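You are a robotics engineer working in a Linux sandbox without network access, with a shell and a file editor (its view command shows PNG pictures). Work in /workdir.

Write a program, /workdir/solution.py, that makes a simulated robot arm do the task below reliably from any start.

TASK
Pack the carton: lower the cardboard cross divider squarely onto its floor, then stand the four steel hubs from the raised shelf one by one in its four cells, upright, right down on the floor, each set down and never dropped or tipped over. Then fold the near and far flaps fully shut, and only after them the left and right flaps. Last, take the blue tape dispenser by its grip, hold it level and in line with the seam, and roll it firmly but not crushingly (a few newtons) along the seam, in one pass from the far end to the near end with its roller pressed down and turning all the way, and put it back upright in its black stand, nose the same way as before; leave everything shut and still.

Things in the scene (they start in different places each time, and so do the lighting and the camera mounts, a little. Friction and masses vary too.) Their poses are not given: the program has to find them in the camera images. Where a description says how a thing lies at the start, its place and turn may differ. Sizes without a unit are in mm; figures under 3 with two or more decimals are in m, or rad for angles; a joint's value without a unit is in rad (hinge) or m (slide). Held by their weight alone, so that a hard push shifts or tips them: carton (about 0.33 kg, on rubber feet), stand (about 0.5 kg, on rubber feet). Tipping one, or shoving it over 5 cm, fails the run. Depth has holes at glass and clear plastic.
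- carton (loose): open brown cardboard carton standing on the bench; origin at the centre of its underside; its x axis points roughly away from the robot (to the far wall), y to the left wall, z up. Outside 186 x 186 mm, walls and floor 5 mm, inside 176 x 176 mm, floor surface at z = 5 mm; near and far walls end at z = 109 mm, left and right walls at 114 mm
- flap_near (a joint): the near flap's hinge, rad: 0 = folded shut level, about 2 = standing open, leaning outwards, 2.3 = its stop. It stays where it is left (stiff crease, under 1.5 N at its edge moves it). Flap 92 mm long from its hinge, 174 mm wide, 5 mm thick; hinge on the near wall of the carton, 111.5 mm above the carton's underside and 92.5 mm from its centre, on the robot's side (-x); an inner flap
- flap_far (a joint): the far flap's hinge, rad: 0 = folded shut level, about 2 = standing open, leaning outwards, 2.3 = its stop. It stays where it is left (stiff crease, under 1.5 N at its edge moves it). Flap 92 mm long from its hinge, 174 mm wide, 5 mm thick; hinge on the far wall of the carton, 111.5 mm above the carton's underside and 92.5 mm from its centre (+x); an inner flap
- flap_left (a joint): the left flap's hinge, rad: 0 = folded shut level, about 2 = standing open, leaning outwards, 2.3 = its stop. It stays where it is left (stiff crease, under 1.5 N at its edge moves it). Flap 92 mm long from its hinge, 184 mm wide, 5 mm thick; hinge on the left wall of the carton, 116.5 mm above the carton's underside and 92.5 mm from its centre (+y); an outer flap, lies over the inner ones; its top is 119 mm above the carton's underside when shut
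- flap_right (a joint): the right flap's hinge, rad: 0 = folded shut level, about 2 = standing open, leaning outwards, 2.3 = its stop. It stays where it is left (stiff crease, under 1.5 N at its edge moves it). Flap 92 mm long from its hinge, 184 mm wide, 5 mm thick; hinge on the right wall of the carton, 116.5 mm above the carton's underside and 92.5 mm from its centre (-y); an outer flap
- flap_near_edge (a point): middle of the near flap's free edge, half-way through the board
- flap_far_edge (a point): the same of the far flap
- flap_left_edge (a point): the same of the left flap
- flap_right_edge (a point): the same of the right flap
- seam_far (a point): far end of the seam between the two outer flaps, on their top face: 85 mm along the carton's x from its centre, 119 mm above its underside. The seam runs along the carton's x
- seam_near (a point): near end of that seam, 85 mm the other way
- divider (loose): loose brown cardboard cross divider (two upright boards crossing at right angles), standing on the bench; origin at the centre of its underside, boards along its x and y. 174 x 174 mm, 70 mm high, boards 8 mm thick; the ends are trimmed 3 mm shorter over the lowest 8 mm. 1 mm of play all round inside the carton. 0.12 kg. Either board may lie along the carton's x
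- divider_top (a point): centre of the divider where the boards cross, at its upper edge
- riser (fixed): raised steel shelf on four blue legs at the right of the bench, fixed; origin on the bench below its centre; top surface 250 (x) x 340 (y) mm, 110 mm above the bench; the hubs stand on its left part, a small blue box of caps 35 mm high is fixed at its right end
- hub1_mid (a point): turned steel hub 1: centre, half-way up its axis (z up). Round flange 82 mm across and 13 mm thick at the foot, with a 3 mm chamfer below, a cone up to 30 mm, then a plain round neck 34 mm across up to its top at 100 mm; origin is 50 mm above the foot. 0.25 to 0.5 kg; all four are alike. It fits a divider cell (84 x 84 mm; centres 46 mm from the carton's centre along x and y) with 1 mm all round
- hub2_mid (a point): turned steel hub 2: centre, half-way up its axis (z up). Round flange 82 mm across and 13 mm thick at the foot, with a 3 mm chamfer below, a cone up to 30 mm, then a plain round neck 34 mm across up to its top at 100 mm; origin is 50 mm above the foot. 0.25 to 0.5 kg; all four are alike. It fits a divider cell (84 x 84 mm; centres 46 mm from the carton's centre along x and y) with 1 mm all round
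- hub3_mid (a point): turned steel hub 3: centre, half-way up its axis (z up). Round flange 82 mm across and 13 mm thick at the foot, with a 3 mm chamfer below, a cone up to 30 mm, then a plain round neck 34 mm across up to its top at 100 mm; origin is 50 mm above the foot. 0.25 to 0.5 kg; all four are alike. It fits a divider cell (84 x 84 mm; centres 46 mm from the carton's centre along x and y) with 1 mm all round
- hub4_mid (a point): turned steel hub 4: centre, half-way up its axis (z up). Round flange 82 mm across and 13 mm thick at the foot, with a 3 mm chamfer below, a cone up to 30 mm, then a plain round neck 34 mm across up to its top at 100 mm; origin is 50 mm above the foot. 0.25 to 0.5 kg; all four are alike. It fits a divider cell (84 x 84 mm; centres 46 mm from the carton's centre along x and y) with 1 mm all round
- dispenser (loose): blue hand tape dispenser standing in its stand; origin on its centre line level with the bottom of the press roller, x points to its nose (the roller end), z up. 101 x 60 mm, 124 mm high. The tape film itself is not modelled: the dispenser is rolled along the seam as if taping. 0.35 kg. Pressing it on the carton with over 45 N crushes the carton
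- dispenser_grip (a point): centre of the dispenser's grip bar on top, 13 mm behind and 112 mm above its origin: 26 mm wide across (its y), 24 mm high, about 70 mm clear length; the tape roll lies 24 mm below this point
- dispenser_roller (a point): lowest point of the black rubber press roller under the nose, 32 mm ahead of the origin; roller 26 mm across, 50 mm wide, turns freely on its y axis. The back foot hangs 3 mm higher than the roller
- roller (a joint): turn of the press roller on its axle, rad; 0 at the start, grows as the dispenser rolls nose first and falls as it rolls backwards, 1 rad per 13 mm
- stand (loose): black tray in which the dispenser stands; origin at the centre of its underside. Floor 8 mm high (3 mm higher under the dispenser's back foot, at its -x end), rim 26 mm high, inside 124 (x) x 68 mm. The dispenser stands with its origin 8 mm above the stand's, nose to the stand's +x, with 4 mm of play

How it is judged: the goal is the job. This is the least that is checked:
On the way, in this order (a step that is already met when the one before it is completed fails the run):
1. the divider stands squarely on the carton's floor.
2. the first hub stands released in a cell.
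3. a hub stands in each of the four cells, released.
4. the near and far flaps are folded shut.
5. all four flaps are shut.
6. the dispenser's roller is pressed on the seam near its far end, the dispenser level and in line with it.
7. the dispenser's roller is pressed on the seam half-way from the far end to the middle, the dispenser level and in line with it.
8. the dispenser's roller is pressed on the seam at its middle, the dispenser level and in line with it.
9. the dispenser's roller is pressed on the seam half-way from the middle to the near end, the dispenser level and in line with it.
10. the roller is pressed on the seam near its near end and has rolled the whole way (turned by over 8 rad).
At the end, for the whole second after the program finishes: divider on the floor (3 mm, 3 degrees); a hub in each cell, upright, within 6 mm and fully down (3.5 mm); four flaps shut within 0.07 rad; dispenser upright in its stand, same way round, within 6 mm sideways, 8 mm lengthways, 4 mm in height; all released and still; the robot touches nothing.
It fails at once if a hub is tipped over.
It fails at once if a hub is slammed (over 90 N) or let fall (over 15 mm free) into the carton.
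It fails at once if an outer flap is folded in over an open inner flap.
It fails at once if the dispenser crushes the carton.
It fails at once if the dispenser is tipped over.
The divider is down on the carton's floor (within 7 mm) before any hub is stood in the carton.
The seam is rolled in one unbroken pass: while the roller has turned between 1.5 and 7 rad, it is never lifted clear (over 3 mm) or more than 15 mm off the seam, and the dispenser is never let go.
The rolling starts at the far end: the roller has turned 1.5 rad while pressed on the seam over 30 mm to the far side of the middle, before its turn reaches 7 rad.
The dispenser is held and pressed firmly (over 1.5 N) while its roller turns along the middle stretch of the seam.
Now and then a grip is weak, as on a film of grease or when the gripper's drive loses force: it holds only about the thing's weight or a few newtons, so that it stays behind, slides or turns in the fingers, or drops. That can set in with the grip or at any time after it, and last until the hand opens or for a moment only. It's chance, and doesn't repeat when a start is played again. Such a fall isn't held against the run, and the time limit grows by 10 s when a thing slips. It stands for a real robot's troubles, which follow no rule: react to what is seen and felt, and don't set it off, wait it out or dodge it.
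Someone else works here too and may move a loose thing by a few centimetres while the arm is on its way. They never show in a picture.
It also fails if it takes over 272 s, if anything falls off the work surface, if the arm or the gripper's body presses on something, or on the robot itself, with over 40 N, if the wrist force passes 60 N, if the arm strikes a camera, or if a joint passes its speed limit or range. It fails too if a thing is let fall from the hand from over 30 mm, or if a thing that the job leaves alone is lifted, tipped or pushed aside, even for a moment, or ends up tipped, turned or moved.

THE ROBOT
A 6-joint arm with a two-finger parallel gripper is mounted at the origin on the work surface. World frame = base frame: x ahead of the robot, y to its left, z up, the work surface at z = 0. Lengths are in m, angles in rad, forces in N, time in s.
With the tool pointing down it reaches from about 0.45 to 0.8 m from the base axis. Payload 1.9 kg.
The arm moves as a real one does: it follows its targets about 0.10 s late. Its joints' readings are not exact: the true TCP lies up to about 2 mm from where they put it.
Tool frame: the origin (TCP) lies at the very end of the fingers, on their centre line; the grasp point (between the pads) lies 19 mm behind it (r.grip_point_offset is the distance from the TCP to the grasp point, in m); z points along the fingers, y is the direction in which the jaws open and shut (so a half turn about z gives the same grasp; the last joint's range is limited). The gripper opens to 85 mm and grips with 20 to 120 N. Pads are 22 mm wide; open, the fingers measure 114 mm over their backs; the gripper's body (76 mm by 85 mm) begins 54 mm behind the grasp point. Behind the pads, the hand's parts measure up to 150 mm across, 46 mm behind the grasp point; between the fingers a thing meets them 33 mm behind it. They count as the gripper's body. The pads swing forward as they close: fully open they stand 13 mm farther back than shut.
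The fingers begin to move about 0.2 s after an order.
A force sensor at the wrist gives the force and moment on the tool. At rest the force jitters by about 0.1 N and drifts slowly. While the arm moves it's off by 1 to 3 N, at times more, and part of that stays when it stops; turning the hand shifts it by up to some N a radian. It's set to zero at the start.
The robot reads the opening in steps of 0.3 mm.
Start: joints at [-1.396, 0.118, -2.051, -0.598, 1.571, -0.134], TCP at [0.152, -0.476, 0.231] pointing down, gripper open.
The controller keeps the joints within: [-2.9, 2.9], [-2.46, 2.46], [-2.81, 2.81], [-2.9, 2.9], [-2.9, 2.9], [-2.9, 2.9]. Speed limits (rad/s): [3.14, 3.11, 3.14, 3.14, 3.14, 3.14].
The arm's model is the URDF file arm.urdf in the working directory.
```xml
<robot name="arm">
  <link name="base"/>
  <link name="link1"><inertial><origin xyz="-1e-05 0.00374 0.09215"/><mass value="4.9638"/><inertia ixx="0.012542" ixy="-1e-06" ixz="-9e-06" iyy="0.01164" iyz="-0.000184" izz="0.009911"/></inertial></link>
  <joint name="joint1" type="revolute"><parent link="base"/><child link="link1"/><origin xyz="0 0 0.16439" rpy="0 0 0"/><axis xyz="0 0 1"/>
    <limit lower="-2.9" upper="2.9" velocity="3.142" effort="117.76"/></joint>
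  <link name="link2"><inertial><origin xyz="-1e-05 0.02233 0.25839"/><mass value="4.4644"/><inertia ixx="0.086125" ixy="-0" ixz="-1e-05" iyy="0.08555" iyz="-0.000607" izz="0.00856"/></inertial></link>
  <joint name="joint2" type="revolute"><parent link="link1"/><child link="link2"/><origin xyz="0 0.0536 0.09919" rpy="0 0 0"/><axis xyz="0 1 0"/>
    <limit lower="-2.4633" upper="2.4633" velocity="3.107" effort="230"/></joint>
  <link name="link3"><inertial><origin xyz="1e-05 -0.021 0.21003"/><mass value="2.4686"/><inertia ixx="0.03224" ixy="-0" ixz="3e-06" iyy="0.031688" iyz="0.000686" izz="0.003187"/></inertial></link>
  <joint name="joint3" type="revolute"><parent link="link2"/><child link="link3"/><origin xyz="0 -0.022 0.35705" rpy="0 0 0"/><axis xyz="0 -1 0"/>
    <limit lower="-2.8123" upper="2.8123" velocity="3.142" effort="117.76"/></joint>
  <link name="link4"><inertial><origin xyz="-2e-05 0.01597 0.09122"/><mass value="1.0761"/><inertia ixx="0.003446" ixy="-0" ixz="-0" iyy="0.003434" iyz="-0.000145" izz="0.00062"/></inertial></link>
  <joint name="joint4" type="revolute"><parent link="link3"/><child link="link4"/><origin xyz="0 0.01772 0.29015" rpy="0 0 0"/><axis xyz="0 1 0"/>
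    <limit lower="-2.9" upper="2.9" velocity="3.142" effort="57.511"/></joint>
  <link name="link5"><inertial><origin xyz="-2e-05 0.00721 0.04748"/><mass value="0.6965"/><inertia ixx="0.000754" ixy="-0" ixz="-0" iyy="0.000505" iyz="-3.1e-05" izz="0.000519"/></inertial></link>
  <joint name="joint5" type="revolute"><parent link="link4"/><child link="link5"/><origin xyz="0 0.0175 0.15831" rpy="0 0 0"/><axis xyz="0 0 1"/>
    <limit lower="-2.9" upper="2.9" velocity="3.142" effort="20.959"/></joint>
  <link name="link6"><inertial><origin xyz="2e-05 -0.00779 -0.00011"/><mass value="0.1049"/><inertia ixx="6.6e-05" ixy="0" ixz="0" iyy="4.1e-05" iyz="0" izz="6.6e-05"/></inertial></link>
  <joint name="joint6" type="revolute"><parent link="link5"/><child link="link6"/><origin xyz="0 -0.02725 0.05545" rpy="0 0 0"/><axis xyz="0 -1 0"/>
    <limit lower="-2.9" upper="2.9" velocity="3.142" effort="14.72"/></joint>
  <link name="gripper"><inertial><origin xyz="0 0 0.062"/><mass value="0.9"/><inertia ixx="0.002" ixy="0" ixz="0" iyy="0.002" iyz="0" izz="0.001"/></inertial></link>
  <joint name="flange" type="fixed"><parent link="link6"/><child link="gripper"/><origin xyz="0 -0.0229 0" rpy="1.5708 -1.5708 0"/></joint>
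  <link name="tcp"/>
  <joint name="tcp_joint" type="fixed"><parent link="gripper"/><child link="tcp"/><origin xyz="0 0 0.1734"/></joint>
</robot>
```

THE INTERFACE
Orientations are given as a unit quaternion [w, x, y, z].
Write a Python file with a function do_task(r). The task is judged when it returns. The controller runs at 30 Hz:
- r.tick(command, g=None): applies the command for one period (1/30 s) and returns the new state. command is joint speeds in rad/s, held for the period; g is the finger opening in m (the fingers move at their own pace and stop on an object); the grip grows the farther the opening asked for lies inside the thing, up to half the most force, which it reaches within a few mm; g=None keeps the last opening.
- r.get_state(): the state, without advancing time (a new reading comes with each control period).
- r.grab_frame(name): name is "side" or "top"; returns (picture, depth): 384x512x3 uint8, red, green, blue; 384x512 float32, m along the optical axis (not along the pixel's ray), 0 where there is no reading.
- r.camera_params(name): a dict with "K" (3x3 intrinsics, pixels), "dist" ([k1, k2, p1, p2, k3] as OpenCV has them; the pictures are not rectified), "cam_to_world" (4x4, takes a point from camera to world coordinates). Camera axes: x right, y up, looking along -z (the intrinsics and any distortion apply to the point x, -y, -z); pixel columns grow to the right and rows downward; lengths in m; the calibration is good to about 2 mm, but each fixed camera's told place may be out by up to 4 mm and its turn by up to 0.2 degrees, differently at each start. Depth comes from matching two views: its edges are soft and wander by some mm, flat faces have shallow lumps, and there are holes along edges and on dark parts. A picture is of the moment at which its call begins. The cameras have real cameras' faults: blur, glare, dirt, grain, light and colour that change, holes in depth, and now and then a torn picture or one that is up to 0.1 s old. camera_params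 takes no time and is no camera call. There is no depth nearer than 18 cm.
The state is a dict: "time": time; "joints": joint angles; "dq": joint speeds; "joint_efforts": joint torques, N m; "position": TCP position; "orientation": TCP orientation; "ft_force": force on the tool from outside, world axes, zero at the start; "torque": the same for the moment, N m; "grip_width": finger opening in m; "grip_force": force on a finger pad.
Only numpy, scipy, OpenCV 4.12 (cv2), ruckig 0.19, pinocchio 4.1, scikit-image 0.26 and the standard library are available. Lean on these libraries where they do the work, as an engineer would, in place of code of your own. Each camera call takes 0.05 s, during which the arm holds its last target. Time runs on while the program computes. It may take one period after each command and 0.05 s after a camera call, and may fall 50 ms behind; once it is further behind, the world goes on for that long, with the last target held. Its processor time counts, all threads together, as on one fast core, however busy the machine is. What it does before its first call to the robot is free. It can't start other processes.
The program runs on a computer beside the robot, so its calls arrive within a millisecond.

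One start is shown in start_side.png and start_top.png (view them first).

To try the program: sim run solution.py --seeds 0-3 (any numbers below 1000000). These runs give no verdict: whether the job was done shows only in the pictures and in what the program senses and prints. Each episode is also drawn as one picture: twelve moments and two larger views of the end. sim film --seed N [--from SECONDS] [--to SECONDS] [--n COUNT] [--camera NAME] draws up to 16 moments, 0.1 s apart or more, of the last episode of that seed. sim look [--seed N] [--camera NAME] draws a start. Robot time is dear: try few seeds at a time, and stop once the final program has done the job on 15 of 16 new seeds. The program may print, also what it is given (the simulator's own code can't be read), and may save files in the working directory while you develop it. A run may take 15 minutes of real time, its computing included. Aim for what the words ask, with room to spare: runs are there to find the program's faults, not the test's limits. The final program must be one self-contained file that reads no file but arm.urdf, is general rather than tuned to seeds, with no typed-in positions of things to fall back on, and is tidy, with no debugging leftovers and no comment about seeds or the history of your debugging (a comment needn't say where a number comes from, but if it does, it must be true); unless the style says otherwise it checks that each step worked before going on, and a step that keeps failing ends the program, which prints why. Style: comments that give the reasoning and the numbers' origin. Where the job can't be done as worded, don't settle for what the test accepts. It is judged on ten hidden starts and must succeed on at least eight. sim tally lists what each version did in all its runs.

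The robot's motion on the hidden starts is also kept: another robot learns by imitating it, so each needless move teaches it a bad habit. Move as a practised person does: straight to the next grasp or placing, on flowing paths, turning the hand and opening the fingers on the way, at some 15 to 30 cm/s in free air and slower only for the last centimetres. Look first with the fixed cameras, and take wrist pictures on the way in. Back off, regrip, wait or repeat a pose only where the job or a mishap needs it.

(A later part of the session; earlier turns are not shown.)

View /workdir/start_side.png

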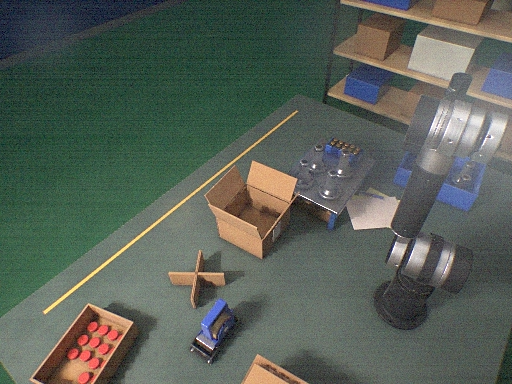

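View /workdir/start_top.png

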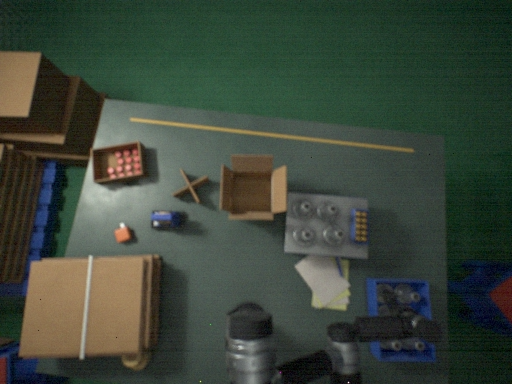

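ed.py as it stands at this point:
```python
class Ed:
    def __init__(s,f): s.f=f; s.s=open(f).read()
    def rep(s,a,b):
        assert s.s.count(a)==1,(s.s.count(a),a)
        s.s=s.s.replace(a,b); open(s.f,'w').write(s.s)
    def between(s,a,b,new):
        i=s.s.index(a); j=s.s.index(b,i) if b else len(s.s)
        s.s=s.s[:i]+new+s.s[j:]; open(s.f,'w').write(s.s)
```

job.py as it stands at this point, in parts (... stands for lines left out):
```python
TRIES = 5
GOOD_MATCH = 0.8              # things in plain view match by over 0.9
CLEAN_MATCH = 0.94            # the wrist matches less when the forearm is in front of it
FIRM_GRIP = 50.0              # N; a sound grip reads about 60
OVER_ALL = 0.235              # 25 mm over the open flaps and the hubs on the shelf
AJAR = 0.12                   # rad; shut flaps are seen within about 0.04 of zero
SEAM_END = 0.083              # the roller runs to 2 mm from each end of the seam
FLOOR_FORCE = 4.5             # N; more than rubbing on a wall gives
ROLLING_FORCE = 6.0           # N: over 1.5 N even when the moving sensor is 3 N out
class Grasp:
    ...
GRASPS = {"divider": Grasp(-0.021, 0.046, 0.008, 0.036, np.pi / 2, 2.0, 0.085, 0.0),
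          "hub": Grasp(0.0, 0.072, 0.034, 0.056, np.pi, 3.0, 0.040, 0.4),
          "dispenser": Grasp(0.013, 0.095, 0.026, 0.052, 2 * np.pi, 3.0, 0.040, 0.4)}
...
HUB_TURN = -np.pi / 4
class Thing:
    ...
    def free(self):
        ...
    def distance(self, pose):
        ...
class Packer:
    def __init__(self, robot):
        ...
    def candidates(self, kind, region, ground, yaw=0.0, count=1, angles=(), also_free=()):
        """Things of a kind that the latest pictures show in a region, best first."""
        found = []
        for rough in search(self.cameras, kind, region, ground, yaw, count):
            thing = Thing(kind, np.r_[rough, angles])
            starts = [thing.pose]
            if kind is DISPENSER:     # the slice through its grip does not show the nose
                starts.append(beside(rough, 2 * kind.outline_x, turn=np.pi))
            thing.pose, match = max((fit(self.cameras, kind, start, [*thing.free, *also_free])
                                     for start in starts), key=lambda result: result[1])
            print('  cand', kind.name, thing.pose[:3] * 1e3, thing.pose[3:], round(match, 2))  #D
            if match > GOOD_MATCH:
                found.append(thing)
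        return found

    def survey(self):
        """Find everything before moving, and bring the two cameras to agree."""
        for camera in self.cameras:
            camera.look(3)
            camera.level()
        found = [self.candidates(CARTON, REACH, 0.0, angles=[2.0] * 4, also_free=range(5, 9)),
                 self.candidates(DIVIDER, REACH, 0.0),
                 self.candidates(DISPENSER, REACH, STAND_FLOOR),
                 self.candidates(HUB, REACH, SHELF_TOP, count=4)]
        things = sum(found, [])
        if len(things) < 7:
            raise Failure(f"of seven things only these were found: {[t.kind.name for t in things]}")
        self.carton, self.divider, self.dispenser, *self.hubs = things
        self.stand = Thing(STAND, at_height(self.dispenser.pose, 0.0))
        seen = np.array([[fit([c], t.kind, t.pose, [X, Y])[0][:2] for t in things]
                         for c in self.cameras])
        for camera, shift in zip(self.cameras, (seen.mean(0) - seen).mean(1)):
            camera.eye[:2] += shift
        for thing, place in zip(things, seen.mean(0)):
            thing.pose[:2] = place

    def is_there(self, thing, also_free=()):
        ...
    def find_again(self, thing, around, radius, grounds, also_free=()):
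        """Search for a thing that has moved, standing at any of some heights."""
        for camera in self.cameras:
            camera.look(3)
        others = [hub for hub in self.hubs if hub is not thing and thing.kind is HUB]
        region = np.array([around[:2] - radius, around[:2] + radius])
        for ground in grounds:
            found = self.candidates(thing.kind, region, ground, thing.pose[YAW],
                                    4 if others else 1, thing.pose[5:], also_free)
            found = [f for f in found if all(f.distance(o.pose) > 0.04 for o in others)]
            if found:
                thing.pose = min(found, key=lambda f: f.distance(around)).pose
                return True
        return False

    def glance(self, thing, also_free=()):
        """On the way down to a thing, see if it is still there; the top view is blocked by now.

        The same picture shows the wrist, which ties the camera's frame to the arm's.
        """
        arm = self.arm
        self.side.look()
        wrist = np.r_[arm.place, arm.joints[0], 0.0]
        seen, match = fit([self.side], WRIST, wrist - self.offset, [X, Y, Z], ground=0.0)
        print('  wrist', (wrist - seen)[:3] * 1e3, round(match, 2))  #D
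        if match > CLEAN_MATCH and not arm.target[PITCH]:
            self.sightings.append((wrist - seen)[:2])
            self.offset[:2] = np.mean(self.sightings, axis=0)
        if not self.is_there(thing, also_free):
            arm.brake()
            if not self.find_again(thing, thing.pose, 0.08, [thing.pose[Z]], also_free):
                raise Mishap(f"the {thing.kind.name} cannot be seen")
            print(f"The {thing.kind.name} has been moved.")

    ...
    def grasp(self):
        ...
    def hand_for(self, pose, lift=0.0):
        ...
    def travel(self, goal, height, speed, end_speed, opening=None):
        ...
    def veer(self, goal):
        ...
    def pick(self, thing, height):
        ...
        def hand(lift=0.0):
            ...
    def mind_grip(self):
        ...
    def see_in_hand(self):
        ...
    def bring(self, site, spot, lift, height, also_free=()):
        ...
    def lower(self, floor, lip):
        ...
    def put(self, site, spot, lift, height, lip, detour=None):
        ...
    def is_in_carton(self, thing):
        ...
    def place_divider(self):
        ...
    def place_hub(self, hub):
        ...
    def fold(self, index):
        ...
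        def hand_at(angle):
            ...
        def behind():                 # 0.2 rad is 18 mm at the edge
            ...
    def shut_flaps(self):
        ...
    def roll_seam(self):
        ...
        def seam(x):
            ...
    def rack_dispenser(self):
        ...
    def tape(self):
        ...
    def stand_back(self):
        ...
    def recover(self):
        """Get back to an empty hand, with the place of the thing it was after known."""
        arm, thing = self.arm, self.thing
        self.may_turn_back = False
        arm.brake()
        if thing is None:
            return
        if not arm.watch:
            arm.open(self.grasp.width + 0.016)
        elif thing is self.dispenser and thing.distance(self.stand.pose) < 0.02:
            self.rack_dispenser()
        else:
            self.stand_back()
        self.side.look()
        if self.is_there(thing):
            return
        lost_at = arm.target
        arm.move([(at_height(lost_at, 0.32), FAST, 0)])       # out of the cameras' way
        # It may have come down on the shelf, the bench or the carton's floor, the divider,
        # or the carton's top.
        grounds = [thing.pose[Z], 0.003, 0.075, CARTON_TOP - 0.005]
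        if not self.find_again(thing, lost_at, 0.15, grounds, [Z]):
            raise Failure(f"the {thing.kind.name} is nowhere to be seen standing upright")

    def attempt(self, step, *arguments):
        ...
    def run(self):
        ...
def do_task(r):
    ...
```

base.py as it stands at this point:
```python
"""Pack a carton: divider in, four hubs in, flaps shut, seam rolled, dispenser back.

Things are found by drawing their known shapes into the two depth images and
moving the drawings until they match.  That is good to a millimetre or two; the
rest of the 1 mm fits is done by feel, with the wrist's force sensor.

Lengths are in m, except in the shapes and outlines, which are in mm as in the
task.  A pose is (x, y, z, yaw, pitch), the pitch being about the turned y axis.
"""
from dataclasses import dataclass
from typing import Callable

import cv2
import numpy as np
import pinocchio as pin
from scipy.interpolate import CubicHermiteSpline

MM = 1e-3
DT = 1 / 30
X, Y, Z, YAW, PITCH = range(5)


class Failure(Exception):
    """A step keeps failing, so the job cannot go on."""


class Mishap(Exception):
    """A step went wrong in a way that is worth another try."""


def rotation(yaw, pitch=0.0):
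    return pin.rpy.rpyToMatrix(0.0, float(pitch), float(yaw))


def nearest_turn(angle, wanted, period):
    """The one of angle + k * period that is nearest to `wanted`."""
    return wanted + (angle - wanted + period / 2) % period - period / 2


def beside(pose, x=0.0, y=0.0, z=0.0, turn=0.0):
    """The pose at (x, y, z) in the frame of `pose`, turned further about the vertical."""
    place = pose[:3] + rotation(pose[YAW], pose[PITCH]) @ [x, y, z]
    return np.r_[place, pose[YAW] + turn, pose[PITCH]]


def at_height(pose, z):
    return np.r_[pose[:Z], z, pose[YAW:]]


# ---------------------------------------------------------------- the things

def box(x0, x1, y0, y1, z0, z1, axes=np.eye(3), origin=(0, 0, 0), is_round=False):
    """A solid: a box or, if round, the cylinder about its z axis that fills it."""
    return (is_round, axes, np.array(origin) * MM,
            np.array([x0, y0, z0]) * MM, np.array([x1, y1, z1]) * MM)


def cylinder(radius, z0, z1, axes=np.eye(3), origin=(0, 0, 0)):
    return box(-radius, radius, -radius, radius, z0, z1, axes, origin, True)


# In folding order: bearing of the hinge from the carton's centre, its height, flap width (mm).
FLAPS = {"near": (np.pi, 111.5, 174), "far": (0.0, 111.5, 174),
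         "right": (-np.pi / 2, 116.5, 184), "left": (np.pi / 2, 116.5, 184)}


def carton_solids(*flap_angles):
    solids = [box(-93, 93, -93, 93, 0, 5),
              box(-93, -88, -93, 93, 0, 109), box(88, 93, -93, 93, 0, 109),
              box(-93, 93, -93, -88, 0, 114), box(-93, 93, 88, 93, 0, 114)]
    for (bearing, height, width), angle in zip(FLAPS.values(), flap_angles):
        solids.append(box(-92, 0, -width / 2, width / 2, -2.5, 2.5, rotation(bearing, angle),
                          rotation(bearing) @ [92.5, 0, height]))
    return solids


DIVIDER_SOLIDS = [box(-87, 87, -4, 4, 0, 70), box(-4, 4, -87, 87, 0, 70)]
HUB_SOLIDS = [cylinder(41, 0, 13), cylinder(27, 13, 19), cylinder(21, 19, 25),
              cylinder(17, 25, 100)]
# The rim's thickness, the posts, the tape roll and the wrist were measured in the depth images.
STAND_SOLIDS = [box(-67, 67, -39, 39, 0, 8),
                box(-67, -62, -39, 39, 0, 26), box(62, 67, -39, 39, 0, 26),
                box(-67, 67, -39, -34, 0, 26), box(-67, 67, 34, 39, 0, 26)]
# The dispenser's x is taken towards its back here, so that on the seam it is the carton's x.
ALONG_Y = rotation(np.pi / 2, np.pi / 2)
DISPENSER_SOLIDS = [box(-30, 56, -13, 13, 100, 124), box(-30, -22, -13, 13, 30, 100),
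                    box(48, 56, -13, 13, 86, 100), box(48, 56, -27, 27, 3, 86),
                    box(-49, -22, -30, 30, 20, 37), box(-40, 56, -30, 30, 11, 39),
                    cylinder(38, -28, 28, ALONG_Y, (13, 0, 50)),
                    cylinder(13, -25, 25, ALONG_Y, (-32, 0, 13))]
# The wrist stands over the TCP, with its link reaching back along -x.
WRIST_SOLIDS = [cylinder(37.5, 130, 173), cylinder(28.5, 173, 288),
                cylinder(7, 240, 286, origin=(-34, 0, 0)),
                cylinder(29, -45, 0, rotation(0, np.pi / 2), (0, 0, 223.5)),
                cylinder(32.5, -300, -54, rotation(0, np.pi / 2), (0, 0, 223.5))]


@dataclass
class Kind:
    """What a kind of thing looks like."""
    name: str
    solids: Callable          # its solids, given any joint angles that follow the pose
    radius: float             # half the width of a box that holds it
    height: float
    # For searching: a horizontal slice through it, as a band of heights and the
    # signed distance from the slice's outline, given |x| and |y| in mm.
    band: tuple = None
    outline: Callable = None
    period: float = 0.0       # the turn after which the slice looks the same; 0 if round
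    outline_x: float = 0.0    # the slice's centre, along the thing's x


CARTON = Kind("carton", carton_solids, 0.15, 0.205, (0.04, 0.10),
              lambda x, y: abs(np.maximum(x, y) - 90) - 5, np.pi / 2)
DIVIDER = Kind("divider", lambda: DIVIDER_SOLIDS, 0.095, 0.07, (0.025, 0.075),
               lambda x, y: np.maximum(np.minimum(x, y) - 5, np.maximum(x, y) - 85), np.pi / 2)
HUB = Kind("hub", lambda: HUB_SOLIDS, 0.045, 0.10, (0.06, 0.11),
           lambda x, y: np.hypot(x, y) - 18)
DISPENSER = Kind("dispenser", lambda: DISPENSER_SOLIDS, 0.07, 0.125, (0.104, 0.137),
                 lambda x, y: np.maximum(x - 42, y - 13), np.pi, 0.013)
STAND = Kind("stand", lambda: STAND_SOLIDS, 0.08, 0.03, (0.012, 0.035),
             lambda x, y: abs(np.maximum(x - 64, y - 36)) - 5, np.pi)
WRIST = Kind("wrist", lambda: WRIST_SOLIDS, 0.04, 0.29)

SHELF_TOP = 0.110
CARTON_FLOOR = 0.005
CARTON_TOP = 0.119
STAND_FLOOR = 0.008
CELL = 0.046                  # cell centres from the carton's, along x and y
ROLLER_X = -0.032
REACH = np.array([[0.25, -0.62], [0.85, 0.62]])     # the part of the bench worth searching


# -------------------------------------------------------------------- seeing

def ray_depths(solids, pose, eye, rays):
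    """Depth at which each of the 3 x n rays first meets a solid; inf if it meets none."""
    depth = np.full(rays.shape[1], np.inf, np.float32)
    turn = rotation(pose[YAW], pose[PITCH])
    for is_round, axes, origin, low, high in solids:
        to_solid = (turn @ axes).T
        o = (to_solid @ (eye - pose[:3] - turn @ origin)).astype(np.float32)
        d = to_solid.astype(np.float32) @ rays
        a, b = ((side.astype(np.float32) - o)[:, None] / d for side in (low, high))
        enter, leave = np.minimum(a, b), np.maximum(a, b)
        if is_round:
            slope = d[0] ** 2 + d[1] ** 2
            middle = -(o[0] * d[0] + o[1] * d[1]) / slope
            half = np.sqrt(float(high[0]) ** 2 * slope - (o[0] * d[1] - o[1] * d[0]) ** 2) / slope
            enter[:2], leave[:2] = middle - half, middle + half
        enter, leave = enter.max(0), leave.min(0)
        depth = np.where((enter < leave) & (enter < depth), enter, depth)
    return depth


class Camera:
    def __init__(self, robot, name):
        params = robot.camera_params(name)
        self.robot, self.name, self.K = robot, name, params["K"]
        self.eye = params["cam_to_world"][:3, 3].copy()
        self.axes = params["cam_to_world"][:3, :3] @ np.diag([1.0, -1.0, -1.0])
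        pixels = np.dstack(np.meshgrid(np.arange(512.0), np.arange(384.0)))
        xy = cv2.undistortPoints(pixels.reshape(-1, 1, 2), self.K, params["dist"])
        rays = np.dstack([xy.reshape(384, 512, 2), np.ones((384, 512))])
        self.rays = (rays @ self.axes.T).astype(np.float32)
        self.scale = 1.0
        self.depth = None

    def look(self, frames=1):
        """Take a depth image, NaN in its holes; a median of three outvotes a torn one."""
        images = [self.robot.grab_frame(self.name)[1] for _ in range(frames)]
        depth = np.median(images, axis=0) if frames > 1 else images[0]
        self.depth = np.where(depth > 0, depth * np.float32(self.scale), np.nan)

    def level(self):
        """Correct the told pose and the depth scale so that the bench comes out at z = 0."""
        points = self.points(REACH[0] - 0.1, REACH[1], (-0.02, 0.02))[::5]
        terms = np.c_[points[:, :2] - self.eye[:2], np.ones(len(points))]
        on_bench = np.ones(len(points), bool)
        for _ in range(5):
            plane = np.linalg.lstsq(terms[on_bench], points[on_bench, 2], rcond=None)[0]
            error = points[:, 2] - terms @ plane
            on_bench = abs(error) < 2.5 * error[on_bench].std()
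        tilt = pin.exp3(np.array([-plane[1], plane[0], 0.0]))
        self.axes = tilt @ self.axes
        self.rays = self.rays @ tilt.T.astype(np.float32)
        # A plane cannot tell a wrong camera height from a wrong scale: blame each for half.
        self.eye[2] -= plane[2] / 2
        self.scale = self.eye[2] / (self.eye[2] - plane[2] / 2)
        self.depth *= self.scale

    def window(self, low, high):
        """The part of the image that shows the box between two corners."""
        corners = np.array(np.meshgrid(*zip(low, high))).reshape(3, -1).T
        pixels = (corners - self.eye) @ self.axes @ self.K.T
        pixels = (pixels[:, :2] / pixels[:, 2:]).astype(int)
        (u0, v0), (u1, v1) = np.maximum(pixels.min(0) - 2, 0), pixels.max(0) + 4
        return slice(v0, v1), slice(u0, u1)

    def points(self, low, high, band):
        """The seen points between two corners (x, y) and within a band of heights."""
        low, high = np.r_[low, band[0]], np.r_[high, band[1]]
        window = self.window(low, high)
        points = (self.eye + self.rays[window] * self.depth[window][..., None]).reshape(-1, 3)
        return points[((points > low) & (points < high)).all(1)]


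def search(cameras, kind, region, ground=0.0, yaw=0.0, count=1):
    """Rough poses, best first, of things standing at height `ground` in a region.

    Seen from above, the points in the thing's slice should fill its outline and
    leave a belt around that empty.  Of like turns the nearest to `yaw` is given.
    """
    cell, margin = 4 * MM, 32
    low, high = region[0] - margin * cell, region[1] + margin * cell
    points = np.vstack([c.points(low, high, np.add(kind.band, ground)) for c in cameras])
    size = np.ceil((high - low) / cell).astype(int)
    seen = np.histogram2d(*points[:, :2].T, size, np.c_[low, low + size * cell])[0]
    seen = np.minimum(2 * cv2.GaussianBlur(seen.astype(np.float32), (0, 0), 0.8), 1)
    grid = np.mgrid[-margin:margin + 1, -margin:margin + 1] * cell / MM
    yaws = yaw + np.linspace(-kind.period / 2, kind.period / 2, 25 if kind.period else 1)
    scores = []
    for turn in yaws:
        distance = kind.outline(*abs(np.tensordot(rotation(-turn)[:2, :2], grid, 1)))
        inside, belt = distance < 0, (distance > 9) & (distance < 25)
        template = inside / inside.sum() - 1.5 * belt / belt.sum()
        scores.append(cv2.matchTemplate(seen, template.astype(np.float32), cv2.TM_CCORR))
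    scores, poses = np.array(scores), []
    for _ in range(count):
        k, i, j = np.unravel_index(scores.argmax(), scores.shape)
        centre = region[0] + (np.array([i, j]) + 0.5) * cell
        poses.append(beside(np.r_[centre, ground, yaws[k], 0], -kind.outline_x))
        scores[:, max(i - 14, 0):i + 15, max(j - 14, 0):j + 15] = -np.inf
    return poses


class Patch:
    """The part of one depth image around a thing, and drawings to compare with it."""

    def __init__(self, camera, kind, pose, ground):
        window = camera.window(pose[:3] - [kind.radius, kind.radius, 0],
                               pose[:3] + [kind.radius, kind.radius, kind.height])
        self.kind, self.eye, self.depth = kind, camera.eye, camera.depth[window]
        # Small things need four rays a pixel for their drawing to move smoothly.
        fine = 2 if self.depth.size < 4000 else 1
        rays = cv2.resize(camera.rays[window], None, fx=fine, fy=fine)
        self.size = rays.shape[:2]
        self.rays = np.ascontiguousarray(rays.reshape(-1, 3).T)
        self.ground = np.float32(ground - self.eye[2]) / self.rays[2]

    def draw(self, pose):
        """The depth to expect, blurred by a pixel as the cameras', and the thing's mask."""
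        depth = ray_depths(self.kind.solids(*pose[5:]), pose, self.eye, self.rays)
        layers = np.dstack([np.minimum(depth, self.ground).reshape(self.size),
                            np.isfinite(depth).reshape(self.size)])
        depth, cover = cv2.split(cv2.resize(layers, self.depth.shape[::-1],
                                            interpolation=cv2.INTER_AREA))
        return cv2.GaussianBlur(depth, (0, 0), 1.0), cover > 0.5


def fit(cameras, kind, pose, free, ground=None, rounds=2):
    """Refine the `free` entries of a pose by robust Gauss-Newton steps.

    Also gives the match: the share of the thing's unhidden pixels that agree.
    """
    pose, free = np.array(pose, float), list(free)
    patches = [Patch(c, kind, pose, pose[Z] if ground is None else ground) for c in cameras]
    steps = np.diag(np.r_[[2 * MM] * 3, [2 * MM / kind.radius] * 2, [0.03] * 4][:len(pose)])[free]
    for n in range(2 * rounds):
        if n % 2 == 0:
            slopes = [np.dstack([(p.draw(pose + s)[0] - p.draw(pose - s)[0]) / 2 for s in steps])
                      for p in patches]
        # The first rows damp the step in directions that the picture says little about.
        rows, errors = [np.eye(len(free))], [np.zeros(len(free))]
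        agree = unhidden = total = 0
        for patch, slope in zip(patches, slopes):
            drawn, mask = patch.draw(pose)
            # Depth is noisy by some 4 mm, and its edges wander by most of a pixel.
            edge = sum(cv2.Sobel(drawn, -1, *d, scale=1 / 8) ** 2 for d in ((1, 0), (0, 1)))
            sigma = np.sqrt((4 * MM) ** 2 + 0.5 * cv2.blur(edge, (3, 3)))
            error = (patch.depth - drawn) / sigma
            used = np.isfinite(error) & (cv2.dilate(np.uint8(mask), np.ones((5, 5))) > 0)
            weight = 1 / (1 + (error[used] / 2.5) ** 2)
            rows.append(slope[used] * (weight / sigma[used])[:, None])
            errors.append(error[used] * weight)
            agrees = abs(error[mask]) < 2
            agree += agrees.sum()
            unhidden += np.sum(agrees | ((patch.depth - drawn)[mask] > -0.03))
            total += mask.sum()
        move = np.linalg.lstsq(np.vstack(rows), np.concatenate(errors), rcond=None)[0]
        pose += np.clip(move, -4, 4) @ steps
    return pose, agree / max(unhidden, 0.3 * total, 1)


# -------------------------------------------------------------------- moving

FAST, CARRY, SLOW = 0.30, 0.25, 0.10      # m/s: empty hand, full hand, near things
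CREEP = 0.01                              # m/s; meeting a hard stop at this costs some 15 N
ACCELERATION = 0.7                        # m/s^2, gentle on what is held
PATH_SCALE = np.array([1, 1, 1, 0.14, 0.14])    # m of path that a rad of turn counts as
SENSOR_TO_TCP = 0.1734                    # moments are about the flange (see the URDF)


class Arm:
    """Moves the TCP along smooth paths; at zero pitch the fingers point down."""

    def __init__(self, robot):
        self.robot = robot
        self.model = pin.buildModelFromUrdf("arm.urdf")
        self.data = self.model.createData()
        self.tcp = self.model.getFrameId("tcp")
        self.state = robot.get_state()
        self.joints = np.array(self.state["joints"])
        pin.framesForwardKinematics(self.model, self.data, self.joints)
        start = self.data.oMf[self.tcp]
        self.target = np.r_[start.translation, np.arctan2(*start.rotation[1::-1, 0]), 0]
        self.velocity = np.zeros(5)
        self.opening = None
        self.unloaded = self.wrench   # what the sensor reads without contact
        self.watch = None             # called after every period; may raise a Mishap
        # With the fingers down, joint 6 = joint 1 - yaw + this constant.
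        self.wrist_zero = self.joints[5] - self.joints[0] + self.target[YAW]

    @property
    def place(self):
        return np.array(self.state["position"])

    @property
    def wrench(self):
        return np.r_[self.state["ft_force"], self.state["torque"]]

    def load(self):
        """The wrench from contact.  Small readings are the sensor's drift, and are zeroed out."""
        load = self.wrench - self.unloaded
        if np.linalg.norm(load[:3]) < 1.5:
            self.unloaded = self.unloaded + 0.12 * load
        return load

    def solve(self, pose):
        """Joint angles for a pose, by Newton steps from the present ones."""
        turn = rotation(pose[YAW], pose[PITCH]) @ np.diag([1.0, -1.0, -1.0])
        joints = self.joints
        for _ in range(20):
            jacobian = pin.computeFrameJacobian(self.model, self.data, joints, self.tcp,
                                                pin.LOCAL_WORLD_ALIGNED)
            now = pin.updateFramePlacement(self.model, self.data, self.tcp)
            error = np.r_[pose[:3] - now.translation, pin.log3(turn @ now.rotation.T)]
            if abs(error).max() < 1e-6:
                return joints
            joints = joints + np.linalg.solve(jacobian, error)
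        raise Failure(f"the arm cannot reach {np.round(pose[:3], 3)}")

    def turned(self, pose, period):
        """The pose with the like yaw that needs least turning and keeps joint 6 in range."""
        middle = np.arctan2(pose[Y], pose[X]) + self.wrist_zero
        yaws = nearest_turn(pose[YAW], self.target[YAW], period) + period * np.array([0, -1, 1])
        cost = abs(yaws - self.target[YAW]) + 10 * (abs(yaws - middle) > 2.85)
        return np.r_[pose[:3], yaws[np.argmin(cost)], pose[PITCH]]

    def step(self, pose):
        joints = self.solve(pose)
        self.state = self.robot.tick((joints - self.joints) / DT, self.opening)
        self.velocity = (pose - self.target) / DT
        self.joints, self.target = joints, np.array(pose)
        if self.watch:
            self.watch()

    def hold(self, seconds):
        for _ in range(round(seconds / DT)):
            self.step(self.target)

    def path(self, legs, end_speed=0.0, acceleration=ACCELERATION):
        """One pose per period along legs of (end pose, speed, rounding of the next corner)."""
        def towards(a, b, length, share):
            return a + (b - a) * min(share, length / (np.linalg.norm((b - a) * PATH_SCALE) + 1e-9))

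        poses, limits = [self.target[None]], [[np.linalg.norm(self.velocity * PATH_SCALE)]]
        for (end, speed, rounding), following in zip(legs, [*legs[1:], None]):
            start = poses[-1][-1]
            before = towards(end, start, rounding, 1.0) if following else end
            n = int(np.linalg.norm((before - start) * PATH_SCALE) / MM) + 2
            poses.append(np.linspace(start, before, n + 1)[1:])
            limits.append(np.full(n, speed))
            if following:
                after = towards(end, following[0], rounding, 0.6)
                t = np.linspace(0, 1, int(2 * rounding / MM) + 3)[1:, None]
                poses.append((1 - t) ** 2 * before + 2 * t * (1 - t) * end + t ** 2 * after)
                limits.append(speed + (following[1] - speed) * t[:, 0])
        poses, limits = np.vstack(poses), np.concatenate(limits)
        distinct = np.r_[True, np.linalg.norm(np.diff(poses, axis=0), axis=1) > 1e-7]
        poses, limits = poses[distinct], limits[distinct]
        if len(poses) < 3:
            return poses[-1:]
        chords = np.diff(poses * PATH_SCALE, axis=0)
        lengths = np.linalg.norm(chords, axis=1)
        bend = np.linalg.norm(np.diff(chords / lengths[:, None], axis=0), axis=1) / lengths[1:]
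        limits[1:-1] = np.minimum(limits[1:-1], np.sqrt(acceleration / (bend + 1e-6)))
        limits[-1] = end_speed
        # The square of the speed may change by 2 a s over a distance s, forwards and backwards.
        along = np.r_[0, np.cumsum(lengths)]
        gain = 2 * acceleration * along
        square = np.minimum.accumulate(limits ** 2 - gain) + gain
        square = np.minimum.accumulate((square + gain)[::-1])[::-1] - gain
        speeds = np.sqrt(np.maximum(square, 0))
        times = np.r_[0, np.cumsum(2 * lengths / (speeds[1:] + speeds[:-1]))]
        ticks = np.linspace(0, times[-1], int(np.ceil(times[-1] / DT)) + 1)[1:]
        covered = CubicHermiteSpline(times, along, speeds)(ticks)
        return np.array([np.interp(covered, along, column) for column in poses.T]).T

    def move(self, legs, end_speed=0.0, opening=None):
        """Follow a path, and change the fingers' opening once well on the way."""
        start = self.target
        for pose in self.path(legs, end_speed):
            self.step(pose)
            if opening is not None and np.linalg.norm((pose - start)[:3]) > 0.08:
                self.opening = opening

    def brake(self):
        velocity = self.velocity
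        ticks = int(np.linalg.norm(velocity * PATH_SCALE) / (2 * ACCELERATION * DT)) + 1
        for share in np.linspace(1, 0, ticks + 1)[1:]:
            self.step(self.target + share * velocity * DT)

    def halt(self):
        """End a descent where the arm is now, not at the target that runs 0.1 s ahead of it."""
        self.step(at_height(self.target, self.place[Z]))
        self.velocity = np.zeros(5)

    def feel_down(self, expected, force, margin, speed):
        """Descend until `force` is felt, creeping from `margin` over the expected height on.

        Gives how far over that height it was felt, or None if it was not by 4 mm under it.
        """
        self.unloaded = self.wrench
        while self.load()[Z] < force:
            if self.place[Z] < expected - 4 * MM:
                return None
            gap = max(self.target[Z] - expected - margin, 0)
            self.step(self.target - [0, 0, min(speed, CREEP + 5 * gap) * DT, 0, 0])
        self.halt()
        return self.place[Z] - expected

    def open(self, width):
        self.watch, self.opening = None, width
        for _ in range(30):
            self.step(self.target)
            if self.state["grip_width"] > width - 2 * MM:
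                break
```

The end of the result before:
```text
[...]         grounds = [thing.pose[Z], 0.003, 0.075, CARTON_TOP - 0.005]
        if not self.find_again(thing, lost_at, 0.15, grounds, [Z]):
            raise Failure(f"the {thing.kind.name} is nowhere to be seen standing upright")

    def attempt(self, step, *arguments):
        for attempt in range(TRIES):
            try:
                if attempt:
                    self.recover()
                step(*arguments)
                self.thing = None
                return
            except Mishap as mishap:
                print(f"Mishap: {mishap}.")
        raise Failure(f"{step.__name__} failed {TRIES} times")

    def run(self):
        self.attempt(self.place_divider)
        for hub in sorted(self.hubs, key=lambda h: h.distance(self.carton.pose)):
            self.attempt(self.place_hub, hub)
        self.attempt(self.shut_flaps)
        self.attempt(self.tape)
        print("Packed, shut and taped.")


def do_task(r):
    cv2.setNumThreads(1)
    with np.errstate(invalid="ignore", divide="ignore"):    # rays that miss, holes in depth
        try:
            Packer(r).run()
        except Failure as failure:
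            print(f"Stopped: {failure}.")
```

```bash
cd /workdir; python3 - <<'E'
from ed import Ed
j=Ed('job.py')
j.rep('''        arm.move([(at_height(lost_at, 0.32), FAST, 0)])       # out of the cameras' way
''','''        # Up and round to the right, where the arm hides the spot from neither camera.
        raised = at_height(lost_at, 0.30)
        aside = np.r_[rotation(-0.5) @ raised[:3], raised[YAW] - 0.5, 0]
        arm.move([(raised, FAST, 0.04), (aside, FAST, 0)])
''')
E
cat > inj.py <<'E'

_tick=_R.tick; _P=[]
_pi=Packer.__init__
def _pinit(s,r): _pi(s,r); _P.append(s)
Packer.__init__=_pinit
_S={'grips':0,'was':False,'t':None,'n':0}
def tick(s,c,g=None):
    p=_P[0] if _P else None
    holding=bool(p and p.arm.watch)
    if holding and not _S['was']: _S['grips']+=1; _S['t']=None; print('GRIP',_S['grips'])
    _S['was']=holding; _S['n']+=1
    if holding and _S['t'] is None:
        z=p.arm.place[2]; inc=p.carton.distance(p.arm.target)<.1; k=p.thing.kind.name
        if (k=='divider' and inc and z<.068 and _S['grips']==1) or (k=='hub' and inc and z<.092) or (k=='dispenser' and not _S.get('d') and z<.216 and inc and p.arm.target[0]<p.carton.pose[0]-.035) or (k=='dispenser' and _S.get('d')==1 and p.seam_rolled and z<.110):
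            _S['t']=_S['n']; print('INJECT drop',k)
            if k=='dispenser': _S['d']=_S.get('d',0)+1
    on=holding and _S['t'] is not None
    if on: g=p.held_width+.006
    st=dict(_tick(s,c,g))
    if on: st['grip_force']=10.
    if on and _S['n']>_S['t']+6: st['grip_width']=0.
    return st
_R.tick=tick
E
rm -f data/run_*; cat base.py job.py log.py inj.py > devi.py; sim run devi.py --seeds 23 > outi.txt; grep -v "wrist \[\|in hand\|pitch" outi.txt | cut -c1-200
```

```text
seed 23: ran (26.27 s, 0.44 s of it while the program computed)
  peaks (forces smoothed over 0.04 s; joint_speed as a share of its limit): {'wrist_N': 6.96, 'joint_speed': 0.39}; upsets: ['divider was moved 27 mm at 3.0 s']
  printed:
    0.0   cand carton [580.69 -27.     0.  ] [-0.1   0.    1.99  2.07  2.07  1.97] 0.98
    0.0   cand divider [439.18 221.7    0.  ] [-0.51  0.  ] 0.99
    0.0   cand dispenser [585.72 274.85   8.  ] [-1.61  0.  ] 0.98
    0.0   cand hub [ 432.79 -297.85  110.  ] [0. 0.] 1.0
    0.0   cand hub [ 431.63 -394.9   110.  ] [0. 0.] 0.98
    0.0   cand hub [ 525.96 -296.09  110.  ] [0. 0.] 0.99
    0.0   cand hub [ 530.43 -426.89  110.  ] [0. 0.] 0.98
    4.1   check divider [ 8.15 -2.12 -0.18] [] 0.6
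    4.2   cand divider [459.35 236.9    0.  ] [-0.5  0. ] 0.97
    4.2 The divider has been moved.
    5.7 gripped divider 6.7 59
    5.7 GRIP 1
    8.4   check carton [-0.08 -0.18  0.29] [1.99 2.07 2.07 1.97] 0.96
    11.4 INJECT drop divider
    11.7 Mishap: the divider slipped out of the fingers.
    12.0   check divider [ 0.92 -2.13 -1.78] [] 0.12
    14.4   cand divider [579.93 -27.37   6.05] [-0.1  0. ] 0.93
    15.5   check hub [-0.31 -1.71  0.  ] [] 0.98
    16.5 gripped hub 32.3 61
    16.5 GRIP 2
    18.9   check carton [-0.56  0.4  -0.42] [1.99 2.07 2.07 1.97] 0.95
    21.4 INJECT drop hub
    21.7 Mishap: the hub slipped out of the fingers.
    22.1   check hub [-9.51  8.7   0.  ] [] 0.0
    24.5   cand hub [719.66  18.55 123.91] [0. 0.] 0.51
    24.5   cand hub [ 704.23 -101.41  121.24] [0. 0.] 0.52
    24.5   cand hub [529.46  99.76 103.47] [0. 0.] 0.15
    24.5   cand hub [656.1   87.54 109.9 ] [0. 0.] 0.19
    24.5   cand hub [509.88  57.61  -9.73] [0. 0.] 0.8
    24.5   cand hub [ 576.61 -121.19    5.04] [0. 0.] 0.59
    24.5   cand hub [ 668.72 -126.06    6.35] [0. 0.] 0.6
    24.5   cand hub [581.47 -29.91  -5.88] [0. 0.] 0.61
    24.5   cand hub [526.85  89.68  72.29] [0. 0.] 0.19
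    24.5   cand hub [661.17  76.6   78.96] [0. 0.] 0.25
    24.5   cand hub [ 497.69 -136.09   81.17] [0. 0.] 0.43
    24.5   cand hub [591.24  82.28  73.47] [0. 0.] 0.22
    24.5   cand hub [705.33 -98.52 123.51] [0. 0.] 0.54
    24.5   cand hub [720.78  18.18 126.63] [0. 0.] 0.5
    24.5   cand hub [529.26 100.48 108.75] [0. 0.] 0.16
    24.5   cand hub [652.1   88.09 114.22] [0. 0.] 0.17
    24.5 Stopped: the hub is nowhere to be seen standing upright.
seed 23 drawn, picture: /workdir/pics/film_40_23.png
1 run
```

```bash
cd /workdir; python3 - <<'E'
from ed import Ed
j=Ed('job.py'); b=Ed('base.py')
b.rep('''DISPENSER = Kind(''','''HUB_TOP = Kind("hub's top", lambda: [cylinder(17, 75, 100)], 0.045, 0.10)
DISPENSER = Kind(''')
j.rep('''            if match > GOOD_MATCH:
                found.append(thing)''','''            if match > GOOD_MATCH and abs(thing.pose[Z] - ground) < 8 * MM:
                found.append(thing)''')
j.rep('''        for camera in self.cameras:
            camera.look(3)
        others =''','''        for camera in self.cameras:
            camera.look(3)
        if thing.kind is HUB and self.carton.distance(around) < 0.12 and self.find_in_cell(thing):
            return True
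        others =''')
j.rep('''    def glance(self''','''    def find_in_cell(self, hub):
        """Look for a hub in the empty cells, fully down or not; only its top shows there."""
        pose, match = max((fit(self.cameras, HUB_TOP, beside(self.carton.pose, *cell, height),
                               [X, Y, Z], ground=CARTON_FLOOR)
                           for cell in self.empty_cells for height in (0.005, 0.04, 0.07)),
                          key=lambda result: result[1] - result[0][Z])
        print('  in cell', pose * 1e3, match, [round(fit(self.cameras, HUB_TOP, beside(self.carton.pose, *cell, height), [X, Y, Z], ground=CARTON_FLOOR)[1], 2) for cell in self.empty_cells for height in (0.005, 0.04, 0.07)])  #D
        if match > GOOD_MATCH:
            hub.pose = pose
        return match > GOOD_MATCH

    def glance(self''')
E
sed -i 's/len(s.F)<60/n=="top" or len(s.F)<70/' log.py
rm -f data/run_*; cat base.py job.py log.py inj.py > devi.py; sim run devi.py --seeds 23 > outi.txt; grep -v "wrist \[\|in hand\|pitch\| 0.0   cand" outi.txt | cut -c1-200
```

```text
seed 23: ran (16.13 s, 0.35 s of it while the program computed)
  peaks (forces smoothed over 0.04 s; joint_speed as a share of its limit): {'wrist_N': 3.01, 'joint_speed': 0.39}; upsets: ['divider was moved 27 mm at 3.0 s']
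  printed:
    4.1   check divider [ 9.11 -1.6   0.22] [] 0.61
    4.2   cand divider [459.19 236.67   0.  ] [-0.5  0. ] 0.96
    4.2 The divider has been moved.
    5.7 gripped divider 6.7 59
    5.7 GRIP 1
    8.5   check carton [-0.34  0.47  0.18] [1.99 2.07 2.07 1.97] 0.96
    11.5 INJECT drop divider
    11.7 Mishap: the divider slipped out of the fingers.
    12.1   check divider [ 0.63 -2.11 -0.96] [] 0.1
    14.5   cand divider [588.58  59.27   7.48] [-0.09  0.  ] 0.69
    14.5   cand divider [588.7   59.12   9.44] [-0.1  0. ] 0.68
    14.5   cand divider [ 667.51 -129.81   78.75] [-0.04  0.  ] 0.7
    14.5   cand divider [465.96 -12.99 107.8 ] [-0.07  0.  ] 0.15
    14.5 Stopped: the divider is nowhere to be seen standing upright.
seed 23 drawn, picture: /workdir/pics/film_41_23.png
1 run
```

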